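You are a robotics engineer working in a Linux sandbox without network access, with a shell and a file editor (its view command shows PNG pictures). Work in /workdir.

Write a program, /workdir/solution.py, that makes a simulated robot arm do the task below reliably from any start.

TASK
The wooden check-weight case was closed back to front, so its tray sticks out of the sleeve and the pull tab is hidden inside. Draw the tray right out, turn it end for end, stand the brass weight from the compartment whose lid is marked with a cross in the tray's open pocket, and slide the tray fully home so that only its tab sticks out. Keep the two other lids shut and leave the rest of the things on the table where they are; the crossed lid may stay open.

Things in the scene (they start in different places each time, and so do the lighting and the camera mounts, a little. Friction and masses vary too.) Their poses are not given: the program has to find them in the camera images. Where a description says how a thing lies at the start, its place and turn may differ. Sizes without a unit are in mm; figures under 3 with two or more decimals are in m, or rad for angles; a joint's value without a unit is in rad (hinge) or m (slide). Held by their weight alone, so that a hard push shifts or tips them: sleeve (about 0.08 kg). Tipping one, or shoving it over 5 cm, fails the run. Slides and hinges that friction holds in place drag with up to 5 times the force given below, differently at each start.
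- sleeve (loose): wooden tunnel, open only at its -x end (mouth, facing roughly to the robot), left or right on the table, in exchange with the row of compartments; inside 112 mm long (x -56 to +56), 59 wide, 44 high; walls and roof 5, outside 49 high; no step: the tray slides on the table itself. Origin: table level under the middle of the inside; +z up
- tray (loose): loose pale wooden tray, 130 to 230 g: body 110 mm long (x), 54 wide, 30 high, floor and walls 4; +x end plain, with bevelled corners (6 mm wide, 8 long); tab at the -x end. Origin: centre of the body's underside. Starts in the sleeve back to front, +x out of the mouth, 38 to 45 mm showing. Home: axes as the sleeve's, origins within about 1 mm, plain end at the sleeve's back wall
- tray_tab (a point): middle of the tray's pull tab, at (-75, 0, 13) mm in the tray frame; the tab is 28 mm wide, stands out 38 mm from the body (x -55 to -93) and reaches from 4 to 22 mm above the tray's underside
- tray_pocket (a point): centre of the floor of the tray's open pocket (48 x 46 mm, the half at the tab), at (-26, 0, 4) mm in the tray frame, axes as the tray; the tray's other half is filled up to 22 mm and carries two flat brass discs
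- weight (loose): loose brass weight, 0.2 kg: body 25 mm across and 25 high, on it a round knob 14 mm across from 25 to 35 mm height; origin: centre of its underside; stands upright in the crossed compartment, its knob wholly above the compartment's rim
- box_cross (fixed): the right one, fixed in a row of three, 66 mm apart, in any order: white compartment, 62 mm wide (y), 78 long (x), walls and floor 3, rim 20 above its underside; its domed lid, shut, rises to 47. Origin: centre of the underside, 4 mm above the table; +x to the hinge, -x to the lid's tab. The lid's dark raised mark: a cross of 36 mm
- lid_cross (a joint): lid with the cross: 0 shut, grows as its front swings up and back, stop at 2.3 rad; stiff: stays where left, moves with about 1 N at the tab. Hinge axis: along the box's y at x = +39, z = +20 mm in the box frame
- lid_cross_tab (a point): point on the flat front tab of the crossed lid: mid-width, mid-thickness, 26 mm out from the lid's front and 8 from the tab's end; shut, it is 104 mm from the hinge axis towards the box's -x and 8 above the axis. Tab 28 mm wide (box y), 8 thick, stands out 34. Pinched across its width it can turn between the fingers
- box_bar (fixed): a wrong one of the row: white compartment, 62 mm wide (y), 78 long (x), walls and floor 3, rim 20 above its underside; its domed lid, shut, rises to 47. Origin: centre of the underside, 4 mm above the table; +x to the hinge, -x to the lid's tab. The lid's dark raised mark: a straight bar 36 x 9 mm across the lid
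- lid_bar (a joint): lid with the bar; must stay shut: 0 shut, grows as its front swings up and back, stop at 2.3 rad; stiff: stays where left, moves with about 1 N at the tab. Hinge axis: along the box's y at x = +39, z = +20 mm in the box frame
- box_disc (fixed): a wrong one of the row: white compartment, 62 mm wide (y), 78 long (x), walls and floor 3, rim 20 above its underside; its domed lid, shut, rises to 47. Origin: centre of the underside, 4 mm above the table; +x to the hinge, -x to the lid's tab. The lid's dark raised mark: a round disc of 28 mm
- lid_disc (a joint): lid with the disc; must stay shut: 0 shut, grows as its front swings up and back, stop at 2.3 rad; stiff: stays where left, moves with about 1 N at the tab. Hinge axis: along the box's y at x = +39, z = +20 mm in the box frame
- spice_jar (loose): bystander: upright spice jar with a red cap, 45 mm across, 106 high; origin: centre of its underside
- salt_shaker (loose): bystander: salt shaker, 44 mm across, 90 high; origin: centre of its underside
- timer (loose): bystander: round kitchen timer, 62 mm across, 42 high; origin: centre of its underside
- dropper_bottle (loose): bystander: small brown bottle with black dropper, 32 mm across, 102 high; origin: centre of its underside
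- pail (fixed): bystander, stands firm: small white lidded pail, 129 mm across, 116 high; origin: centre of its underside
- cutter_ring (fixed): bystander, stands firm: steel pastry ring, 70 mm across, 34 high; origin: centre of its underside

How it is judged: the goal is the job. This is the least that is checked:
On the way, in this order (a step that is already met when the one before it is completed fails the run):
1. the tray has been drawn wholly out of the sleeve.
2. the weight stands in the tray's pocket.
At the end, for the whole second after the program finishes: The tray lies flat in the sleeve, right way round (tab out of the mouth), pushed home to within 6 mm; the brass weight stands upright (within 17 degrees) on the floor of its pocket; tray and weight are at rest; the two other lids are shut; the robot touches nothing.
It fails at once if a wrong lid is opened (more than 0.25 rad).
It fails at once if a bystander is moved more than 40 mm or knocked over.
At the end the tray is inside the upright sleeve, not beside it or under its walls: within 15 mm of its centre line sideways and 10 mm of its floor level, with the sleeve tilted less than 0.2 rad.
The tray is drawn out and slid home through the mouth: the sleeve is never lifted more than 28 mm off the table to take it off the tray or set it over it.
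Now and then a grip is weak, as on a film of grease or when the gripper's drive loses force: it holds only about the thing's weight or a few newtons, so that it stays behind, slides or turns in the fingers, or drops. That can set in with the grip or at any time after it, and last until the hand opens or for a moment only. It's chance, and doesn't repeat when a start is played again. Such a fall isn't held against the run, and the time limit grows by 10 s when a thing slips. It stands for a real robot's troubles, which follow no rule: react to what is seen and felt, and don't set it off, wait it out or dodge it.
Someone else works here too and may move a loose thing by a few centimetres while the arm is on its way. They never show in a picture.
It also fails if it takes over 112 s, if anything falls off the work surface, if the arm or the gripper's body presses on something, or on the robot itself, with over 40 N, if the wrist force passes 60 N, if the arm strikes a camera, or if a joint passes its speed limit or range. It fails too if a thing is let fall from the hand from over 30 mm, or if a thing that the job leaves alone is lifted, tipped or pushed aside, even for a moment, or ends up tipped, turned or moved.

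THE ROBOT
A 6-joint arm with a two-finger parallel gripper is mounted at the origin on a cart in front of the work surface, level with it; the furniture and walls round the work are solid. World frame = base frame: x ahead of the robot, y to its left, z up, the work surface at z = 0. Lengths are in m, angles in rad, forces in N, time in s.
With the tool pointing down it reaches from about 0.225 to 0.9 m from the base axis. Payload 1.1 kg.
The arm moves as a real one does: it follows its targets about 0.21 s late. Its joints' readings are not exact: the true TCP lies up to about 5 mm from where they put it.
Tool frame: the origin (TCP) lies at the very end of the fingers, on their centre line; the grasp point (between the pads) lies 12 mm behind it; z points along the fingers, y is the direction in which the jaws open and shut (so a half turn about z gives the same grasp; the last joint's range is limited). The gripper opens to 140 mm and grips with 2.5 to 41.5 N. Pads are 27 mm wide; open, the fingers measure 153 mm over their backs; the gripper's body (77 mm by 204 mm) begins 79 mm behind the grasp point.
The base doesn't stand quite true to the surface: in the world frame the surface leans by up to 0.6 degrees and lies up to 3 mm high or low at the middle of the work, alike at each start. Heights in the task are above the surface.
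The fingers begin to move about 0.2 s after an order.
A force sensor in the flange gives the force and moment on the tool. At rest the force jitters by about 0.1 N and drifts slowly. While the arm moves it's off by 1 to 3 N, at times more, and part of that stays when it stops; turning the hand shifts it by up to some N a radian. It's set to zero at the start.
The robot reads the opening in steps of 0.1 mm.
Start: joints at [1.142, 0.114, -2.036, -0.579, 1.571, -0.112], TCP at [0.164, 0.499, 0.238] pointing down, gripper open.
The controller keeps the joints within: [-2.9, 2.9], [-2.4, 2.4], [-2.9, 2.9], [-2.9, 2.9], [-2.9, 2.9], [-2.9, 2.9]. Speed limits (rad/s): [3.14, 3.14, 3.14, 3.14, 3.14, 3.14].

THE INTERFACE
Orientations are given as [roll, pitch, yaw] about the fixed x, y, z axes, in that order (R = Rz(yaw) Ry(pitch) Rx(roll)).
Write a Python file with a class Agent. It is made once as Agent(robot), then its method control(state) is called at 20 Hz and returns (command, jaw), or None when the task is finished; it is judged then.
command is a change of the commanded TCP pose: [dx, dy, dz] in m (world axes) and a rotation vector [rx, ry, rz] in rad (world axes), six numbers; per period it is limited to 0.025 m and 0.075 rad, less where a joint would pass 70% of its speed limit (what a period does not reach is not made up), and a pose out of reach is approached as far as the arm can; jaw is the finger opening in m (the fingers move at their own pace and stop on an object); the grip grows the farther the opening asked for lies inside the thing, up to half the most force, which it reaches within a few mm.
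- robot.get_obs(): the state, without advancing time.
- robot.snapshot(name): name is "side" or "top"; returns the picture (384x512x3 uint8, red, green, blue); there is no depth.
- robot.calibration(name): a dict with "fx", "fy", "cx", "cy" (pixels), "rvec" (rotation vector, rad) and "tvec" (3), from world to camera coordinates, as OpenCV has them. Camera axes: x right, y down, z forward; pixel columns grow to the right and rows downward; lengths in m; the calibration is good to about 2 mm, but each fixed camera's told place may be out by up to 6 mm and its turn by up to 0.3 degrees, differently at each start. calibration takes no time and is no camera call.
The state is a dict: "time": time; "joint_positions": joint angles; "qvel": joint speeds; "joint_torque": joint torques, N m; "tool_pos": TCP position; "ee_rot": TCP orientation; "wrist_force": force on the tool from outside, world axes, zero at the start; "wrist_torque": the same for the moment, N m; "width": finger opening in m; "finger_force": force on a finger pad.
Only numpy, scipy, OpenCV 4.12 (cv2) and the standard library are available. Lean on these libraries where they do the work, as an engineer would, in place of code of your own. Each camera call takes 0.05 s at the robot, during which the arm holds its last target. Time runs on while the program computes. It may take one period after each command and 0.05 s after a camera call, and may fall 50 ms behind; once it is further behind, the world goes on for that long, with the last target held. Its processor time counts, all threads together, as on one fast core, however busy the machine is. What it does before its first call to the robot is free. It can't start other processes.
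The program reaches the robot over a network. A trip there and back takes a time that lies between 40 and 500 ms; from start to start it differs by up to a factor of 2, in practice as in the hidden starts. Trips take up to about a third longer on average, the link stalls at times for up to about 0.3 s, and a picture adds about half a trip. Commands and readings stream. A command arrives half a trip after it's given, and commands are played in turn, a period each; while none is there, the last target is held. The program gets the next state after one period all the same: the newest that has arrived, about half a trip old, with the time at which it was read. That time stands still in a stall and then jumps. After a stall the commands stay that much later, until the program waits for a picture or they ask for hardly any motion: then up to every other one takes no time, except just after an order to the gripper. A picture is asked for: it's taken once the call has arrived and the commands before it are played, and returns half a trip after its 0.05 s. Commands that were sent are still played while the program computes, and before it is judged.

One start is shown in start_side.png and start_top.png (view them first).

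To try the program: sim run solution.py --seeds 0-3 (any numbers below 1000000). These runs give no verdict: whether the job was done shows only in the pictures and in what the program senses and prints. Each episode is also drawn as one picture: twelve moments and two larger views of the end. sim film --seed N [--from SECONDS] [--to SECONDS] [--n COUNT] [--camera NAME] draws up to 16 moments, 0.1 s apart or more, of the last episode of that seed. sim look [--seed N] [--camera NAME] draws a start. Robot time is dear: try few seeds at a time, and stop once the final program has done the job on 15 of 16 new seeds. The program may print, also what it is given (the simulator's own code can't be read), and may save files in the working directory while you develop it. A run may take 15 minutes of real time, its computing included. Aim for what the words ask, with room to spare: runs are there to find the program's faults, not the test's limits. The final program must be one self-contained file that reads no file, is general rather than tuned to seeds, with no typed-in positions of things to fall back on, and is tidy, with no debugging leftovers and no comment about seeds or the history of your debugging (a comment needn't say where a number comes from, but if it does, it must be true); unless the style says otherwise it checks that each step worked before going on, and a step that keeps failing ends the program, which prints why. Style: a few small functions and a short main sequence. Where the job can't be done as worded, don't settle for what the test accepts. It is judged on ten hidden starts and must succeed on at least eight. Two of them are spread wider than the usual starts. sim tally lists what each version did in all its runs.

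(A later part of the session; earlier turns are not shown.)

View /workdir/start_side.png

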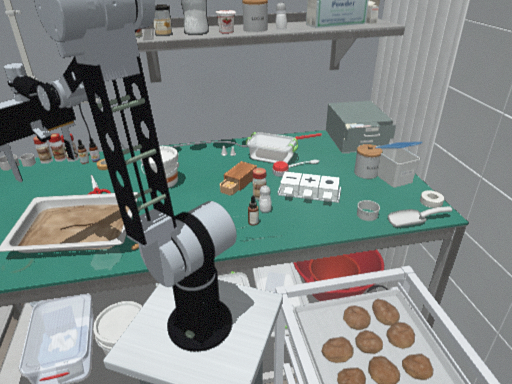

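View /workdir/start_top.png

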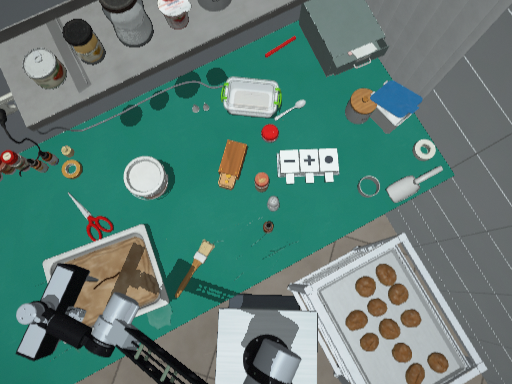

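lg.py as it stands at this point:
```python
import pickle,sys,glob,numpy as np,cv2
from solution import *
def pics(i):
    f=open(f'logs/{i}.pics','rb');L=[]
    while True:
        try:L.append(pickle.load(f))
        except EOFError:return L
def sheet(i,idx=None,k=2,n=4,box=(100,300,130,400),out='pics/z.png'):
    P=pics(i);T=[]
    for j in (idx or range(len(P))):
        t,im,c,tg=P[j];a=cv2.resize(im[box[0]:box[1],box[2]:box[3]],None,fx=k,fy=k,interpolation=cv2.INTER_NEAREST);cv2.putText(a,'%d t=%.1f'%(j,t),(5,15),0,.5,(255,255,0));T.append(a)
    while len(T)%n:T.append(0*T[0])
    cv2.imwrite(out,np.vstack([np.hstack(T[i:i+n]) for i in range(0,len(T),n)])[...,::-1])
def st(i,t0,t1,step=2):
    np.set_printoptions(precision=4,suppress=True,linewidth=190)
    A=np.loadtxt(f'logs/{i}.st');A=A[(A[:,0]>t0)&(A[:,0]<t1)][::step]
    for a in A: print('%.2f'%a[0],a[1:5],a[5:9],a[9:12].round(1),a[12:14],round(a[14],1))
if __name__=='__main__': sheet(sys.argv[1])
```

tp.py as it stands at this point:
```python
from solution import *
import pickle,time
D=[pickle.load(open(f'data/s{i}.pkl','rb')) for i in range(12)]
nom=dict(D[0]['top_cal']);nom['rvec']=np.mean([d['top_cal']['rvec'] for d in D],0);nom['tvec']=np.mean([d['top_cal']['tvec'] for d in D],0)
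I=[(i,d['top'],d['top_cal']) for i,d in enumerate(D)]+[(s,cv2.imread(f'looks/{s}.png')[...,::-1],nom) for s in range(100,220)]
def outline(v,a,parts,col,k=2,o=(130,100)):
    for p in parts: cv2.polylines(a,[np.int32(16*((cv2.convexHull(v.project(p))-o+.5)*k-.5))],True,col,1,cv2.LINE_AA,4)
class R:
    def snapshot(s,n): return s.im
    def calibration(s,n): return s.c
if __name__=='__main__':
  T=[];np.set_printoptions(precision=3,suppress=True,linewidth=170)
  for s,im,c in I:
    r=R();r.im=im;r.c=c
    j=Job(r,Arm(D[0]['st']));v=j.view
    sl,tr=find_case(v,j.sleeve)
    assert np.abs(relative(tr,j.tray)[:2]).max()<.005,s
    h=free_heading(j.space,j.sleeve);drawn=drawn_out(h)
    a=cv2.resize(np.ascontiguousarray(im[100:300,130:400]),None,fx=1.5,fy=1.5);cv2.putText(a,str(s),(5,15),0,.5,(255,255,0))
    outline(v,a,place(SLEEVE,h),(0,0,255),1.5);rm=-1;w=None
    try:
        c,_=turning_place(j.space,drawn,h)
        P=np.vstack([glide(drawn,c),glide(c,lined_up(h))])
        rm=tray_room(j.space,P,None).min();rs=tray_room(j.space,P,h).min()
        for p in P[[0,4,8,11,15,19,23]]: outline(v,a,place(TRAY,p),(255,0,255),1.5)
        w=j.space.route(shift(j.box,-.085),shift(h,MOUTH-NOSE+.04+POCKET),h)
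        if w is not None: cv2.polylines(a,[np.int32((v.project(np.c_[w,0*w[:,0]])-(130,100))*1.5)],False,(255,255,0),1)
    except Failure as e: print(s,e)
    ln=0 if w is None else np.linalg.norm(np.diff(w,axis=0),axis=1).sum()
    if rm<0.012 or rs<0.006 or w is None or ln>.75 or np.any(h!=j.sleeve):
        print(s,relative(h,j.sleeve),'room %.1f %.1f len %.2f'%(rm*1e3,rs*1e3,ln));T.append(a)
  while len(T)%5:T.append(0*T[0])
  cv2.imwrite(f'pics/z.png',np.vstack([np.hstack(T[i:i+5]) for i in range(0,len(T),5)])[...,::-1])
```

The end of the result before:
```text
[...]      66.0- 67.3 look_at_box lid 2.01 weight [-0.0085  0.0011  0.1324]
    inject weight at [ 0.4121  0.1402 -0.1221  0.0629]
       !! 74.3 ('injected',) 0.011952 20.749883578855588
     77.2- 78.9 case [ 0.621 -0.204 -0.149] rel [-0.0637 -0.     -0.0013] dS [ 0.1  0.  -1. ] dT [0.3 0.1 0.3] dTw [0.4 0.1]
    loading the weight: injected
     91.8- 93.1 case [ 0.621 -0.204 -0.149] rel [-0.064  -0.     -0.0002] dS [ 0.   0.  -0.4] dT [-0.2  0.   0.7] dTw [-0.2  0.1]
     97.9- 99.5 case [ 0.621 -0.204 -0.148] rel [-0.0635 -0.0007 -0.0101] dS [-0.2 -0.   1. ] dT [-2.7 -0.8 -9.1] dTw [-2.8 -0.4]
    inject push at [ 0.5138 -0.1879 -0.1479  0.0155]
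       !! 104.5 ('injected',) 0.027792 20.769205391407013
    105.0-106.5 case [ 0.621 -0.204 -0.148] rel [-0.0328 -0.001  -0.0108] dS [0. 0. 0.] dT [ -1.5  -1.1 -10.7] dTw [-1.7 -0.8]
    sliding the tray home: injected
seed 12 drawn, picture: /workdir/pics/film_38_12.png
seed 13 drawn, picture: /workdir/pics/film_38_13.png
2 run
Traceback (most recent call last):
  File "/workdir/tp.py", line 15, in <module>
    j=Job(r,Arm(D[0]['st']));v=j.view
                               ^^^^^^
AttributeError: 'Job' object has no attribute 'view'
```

```bash
cd /workdir; sed -i 's/v=j.view/v=j.first/' tp.py; OMP_NUM_THREADS=1 python3 tp.py | grep -E "room [0-9]\.|no room|len 0.00|room -|Error"
cat > ends.py <<'E'
from lg import *
T=[]
for i in sys.argv[1:]:
    P=pics(i);a=P[0][1];va=View(*P[0][1:3]);s,t=find_case(va);row,slot=find_row(va)
    out=P[-1][1].copy();h=P[-1][3];vb=View(*P[-1][1:3],arm_parts(h[:3],h[3]));s2,t2=find_case(vb,s)
    ign=va.mask(place(SLEEVE,s)+place(TRAY,t)+place(SLEEVE,s2)+place(TRAY,t2)+place([block(-75,125,33,0,130)],shift(row,0,slot)),2)|vb.mask(arm_parts(h[:3],h[3]),6)
    ch=((va.solid>.9)&(vb.solid<-.9)|(va.solid<-.9)&(vb.solid>.9))&~ign;ch[:,:170]=0;ch[270:]=0;ch[:100]=0
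    out[ch]=(255,0,255);o=cv2.resize(out[100:280,130:400],None,fx=1.8,fy=1.8);cv2.putText(o,i,(5,15),0,.5,(255,255,0));T.append(o);print(i,'changed px',ch.sum(),'sleeve moved',(relative(s2,s)*1e3).round(0))
while len(T)%4:T.append(0*T[0])
cv2.imwrite('pics/z.png',np.vstack([np.hstack(T[i:i+4]) for i in range(0,len(T),4)])[...,::-1])
E
cat solution.py dbg.py > dev.py; sim run dev.py --seeds 300-307 > r.txt; grep -v -E "grip w [0-9]|feel_down|calibrate|drawn" r.txt | cut -c1-150; python3 ends.py $(grep " log " r.txt | awk '{print $2}')
```

View /workdir/pics/z.png

```text
207 [0. 0. 0.] room -19.0 -19.0 len 0.44
216 [ 0.    0.   -0.25] room 16.7 16.7 len 0.00
seed 300: ran (74.46 s, 2.06 s of it while the program computed)
  peaks (forces smoothed over 0.04 s; joint_speed as a share of its limit): {'wrist_N': 14.36, 'joint_speed': 0.54}
  printed:
    log 3900_3728
      9.6- 10.9 case [ 0.495 -0.196 -0.153] rel [-0.0421 -0.0007 -3.1353] dS [ 0.2 -0.1  0.3] dT [ 0.   0.3 -8.8] dTw [-0.1 -0.3]
     21.0- 24.3 case [ 0.495 -0.195 -0.154] rel [-0.1297  0.0844  1.5835] dS [-0.3  0.1 -1. ] dT [ 0.6 -2.1 11.7] dTw [2.1 0.3]
     34.4- 35.8 case [ 0.496 -0.196 -0.153] rel [-0.0634 -0.0005  0.0003] dS [ 0.4 -0.   0.9] dT [ 0.9 -0.6  1.2] dTw [ 0.8 -0.7]
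     47.9- 49.4 look_at_box lid 2.01 weight [-0.004   0.0049  0.0744]
     62.9- 64.3 case [ 0.496 -0.196 -0.153] rel [-0.064  -0.0005  0.0025] dS [-0.  -0.   0.1] dT [-0.5  0.   2.3] dTw [-0.5  0.1]
     70.9- 72.4 case [ 0.5   -0.196 -0.15 ] rel [ 0.0016 -0.0039 -0.0493] dS [ 4.9 -0.1  3.1] dT [  0.5  -4.  -46.2] dTw [-0.1 -4. ]
    done
seed 301: ran (86.42 s, 2.27 s of it while the program computed)
  peaks (forces smoothed over 0.04 s; joint_speed as a share of its limit): {'wrist_N': 22.74, 'joint_speed': 0.49}
  printed:
    log 6231_3731
      9.1- 10.4 case [ 0.573 -0.178  0.257] rel [-0.0427 -0.0006 -3.1318] dS [ 0.2 -0.2  1.2] dT [ 0.  -0.1  2.5] dTw [-0.   0.1]
     20.3- 23.5 case [ 0.573 -0.178  0.257] rel [-0.144   0.0319  1.5991] dS [-0.3  0.1 -0.2] dT [-4.   0.3 28.1] dTw [ 0.7 -3.9]
       !! 29.7 ('the grip went weak',) 0.053856 12.766558527946472
     31.6- 34.8 case [ 0.573 -0.178  0.258] rel [-0.1451  0.0316  1.5984] dS [ 0.  -0.1  0.8] dT [-0.4  1.1  0.1] dTw [-1.  -0.7]
    turning the tray: the grip went weak
     46.5- 49.7 case [ 0.573 -0.178  0.257] rel [-0.0638 -0.0019 -0.0007] dS [ 0.3 -0.  -0.7] dT [ 0.5 -1.9 -1.5] dTw [ 0.9 -1.7]
     61.4- 62.5 look_at_box lid 2.01 weight [-0.0085  0.002   0.2669]
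     75.3- 76.7 case [ 0.573 -0.178  0.257] rel [-0.0639 -0.002  -0.0032] dS [-0.   0.  -0.1] dT [-0.1 -0.1 -2.6] dTw [-0.1 -0.1]
     83.1- 84.4 case [ 0.579 -0.177  0.27 ] rel [ 0.0012 -0.0014 -0.014 ] dS [ 5.6 -0.3 12.4] dT [ 0.9 -1.6 -1.6] dTw [ 1.3 -1.3]
    done
seed 302: ran (72.18 s, 2.07 s of it while the program computed)
  peaks (forces smoothed over 0.04 s; joint_speed as a share of its limit): {'wrist_N': 21.02, 'joint_speed': 0.47}
  printed:
    log 2575_3730
      9.1- 10.4 case [ 0.53  -0.099  0.033] rel [-0.0376 -0.0004 -3.1298] dS [ 0.  -0.1 -0.9] dT [ 0.  -0.4 11. ] dTw [-0.   0.4]
     20.5- 23.8 case [ 0.53  -0.099  0.032] rel [-0.1291 -0.023   1.5903] dS [-0.2  0.  -0.2] dT [ 1.1 -2.6 19.3] dTw [2.6 1.1]
     34.0- 35.4 case [ 0.53  -0.099  0.032] rel [-0.0597 -0.0016  0.0064] dS [ 0.1 -0.  -0.2] dT [ 4.4 -1.6  6.3] dTw [ 4.4 -1.4]
     47.2- 48.5 look_at_box lid 1.98 weight [ 0.0005 -0.0062 -0.0037]
     61.0- 62.3 case [ 0.53  -0.099  0.032] rel [-0.0598 -0.0016  0.0077] dS [ 0.   0.  -0.6] dT [-0.   0.   0.7] dTw [-0.  0.]
     68.7- 70.2 case [ 0.534 -0.099  0.038] rel [ 0.0031 -0.0016 -0.0055] dS [ 3.7 -0.3  6.1] dT [ 0.9 -1.9  0.6] dTw [ 1.  -1.8]
    done
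seed 303: ran (70.71 s, 1.95 s of it while the program computed)
  peaks (forces smoothed over 0.04 s; joint_speed as a share of its limit): {'wrist_N': 14.08, 'joint_speed': 0.49}
  printed:
    log 6272_3729
      9.5- 10.7 case [ 0.594 -0.282 -0.143] rel [-0.0436 -0.0004 -3.1229] dS [ 0.2 -0.  -1.7] dT [ 0.1  0.1 -3.7] dTw [-0.1 -0.1]
     20.3- 23.6 case [ 0.594 -0.281 -0.135] rel [-0.1417  0.0489  1.5762] dS [-0.2  0.5  8.1] dT [ 0.3 -1.8 13.5] dTw [1.8 0.1]
     32.9- 34.3 case [ 0.594 -0.281 -0.136] rel [-0.0639  0.0007  0.0071] dS [ 0.1 -0.  -0.9] dT [0.2 0.7 6.2] dTw [0.3 0.7]
     45.5- 46.8 look_at_box lid 1.98 weight [-0.0071  0.002  -0.0515]
     59.9- 61.2 case [ 0.594 -0.281 -0.136] rel [-0.064   0.0006  0.0066] dS [ 0.   0.  -0.2] dT [-0.  -0.  -0.8] dTw [-0.1 -0. ]
     67.4- 68.8 case [ 0.599 -0.282 -0.138] rel [ 0.0022 -0.0023 -0.0284] dS [ 4.4 -0.1 -2.2] dT [  0.6  -2.4 -30.6] dTw [ 0.2 -2.4]
    done
seed 304: ran (71.28 s, 2.03 s of it while the program computed)
  peaks (forces smoothed over 0.04 s; joint_speed as a share of its limit): {'wrist_N': 13.65, 'joint_speed': 0.46}
  printed:
    log 6153_3764
      7.8-  9.2 case [0.561 0.219 0.082] rel [-0.0474 -0.0012  3.1009] dS [0.2 0.  0.4] dT [ 0.1  0.3 -7.4] dTw [-0.  -0.3]
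     19.6- 22.8 case [0.561 0.215 0.299] rel [-0.1293 -0.0197  1.6402] dS [ -1.7  -3.9 -82.7] dT [ -0.9   0.2 -13.3] dTw [ 0.2 -0.9]
     32.4- 33.8 case [0.561 0.215 0.299] rel [-0.0628 -0.0006  0.0001] dS [ 0.6  0.  -1.2] dT [ 1.8 -0.5 -1.2] dTw [1.9 0.1]
     46.2- 47.5 look_at_box lid 2.01 weight [-0.0066 -0.0021  0.0035]
     60.1- 61.5 case [0.561 0.215 0.3  ] rel [-0.0628 -0.0006  0.0003] dS [-0.  -0.   0.2] dT [-0.   0.   0.4] dTw [-0.  0.]
     67.8- 69.3 case [0.566 0.217 0.3  ] rel [ 0.0005 -0.0035 -0.037 ] dS [5.2 0.3 0.4] dT [ -0.3  -3.2 -36.6] dTw [ 0.7 -3.1]
    done
seed 305: ran (73.43 s, 2.02 s of it while the program computed)
  peaks (forces smoothed over 0.04 s; joint_speed as a share of its limit): {'wrist_N': 15.84, 'joint_speed': 0.44}
  printed:
    log 4006_3772
      9.8- 11.1 case [ 0.632 -0.196  0.022] rel [-0.0394  0.0012 -3.1088] dS [-0.  -0.1  3.3] dT [ 0.4  0.1 -0.9] dTw [-0.4 -0.1]
     21.3- 24.6 case [ 0.632 -0.196  0.018] rel [-0.1796  0.0105 -1.5697] dS [ 0.5  0.  -3.5] dT [ 0.9  0.9 -2.3] dTw [ 0.9 -0.9]
     34.6- 36.0 case [ 0.632 -0.196  0.018] rel [-0.0633 -0.0008 -0.0131] dS [-0.3  0.  -0.6] dT [  0.5  -0.7 -13.7] dTw [ 0.5 -0.7]
     47.9- 49.2 look_at_box lid 2.01 weight [-0.0034 -0.0009 -0.0047]
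     62.0- 63.3 case [ 0.632 -0.196  0.018] rel [-0.0632 -0.0008 -0.0135] dS [-0.  -0.   0.2] dT [ 0.  -0.  -0.2] dTw [ 0. -0.]
     70.0- 71.4 case [ 0.636 -0.195  0.001] rel [ 0.0021 -0.0017  0.0086] dS [  3.9   0.8 -17.7] dT [-0.  -0.9 -9.1] dTw [ 0.  -0.9]
    done
seed 306: ran (72.55 s, 2.06 s of it while the program computed)
  peaks (forces smoothed over 0.04 s; joint_speed as a share of its limit): {'wrist_N': 22.02, 'joint_speed': 0.48}
  printed:
    log 1728_3780
      9.0- 10.3 case [ 0.601 -0.209  0.212] rel [-0.0423  0.0002 -3.1292] dS [ 0.2 -0.2  2.3] dT [  0.2   0.7 -20.8] dTw [ 0.  -0.7]
     19.9- 23.2 case [ 0.601 -0.209  0.211] rel [-0.1428  0.0232  1.5703] dS [-0.3  0.  -0.9] dT [-0.6 -0.8 -1.4] dTw [ 1.  -0.4]
     34.3- 37.5 case [ 0.601 -0.209  0.212] rel [-0.063  -0.0007 -0.0039] dS [ 0.2 -0.   0.9] dT [ 1.3 -0.8 -3. ] dTw [ 1.4 -0.5]
     48.6- 49.7 look_at_box lid 2.01 weight [ 0.0008 -0.0035  0.2657]
     62.1- 63.3 case [ 0.601 -0.209  0.212] rel [-0.063  -0.0006 -0.0035] dS [ 0.  -0.  -0.1] dT [-0.1  0.   0.3] dTw [-0.1  0. ]
     69.3- 70.6 case [ 0.605 -0.208  0.207] rel [ 0.0018 -0.0003  0.0086] dS [ 4.7  0.2 -4.7] dT [ 0.5 -0.1  3.9] dTw [ 0.5 -0. ]
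    done
seed 307: ran (88.4 s, 2.67 s of it while the program computed)
  peaks (forces smoothed over 0.04 s; joint_speed as a share of its limit): {'wrist_N': 15.18, 'joint_speed': 0.48}
  printed:
    log 3623_3791
      7.3-  8.8 case [0.571 0.216 0.245] rel [-0.0468 -0.0005  3.102 ] dS [0.3 0.  1.9] dT [ 0.   0.  -1.5] dTw [ 0. -0.]
     18.8- 22.1 case [0.571 0.214 0.285] rel [-0.1616 -0.0662  1.6146] dS [ -0.7  -2.4 -59.4] dT [  1.1  -2.  -15.6] dTw [1.5 1.7]
       !! 29.1 ('the grip went weak',) 0.053856 12.691248804330826
     30.4- 32.0 case [0.572 0.214 0.283] rel [-0.0771 -0.0002 -0.0013] dS [ 0.6  0.1 -0.8] dT [ 2.  -0.1 -2.1] dTw [2.  0.5]
    turning the tray: the grip went weak
     40.9- 42.4 case [0.572 0.214 0.284] rel [-0.0653  0.     -0.0055] dS [1.2 0.1 2.2] dT [-0.1 -0.  -3.3] dTw [-0.1 -0. ]
     55.2- 56.5 look_at_box lid 1.98 weight [ 0.0027 -0.0004 -0.1989]
       !! 61.2 ('the fingers did not get a firm grip',) 0.012384000000000001 11.378835854957288
     61.7- 63.5 case [0.572 0.214 0.283] rel [-0.0651  0.0001 -0.0054] dS [-0.2 -0.1 -0.7] dT [ 0.  -0.1 -0.6] dTw [ 0.  -0.1]
     63.5- 64.4 look_at_box lid 1.98 weight [ 0.0028  0.0002 -0.1713]
    loading the weight: the fingers did not get a firm grip
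     77.1- 78.5 case [0.572 0.214 0.284] rel [-0.0653  0.0001 -0.0054] dS [0.2 0.1 0.9] dT [-0.   0.1  0.9] dTw [-0.1  0. ]
     85.0- 86.4 case [0.576 0.215 0.285] rel [ 0.0013 -0.0013 -0.0196] dS [4.7 0.  1.2] dT [  0.   -1.3 -18.4] dTw [ 0.4 -1.2]
    done
8 run
3900_3728 changed px 0 sleeve moved [ 5. -0.  3.]
6231_3731 changed px 0 sleeve moved [ 6. -0. 14.]
2575_3730 changed px 0 sleeve moved [ 4. -0.  5.]
6272_3729 changed px 0 sleeve moved [5. 0. 3.]
6153_3764 changed px 0 sleeve moved [  5.  -3. 218.]
4006_3772 changed px 0 sleeve moved [  4.   1. -18.]
1728_3780 changed px 0 sleeve moved [ 5.  0. -3.]
3623_3791 changed px 0 sleeve moved [ 5. -2. 43.]
```

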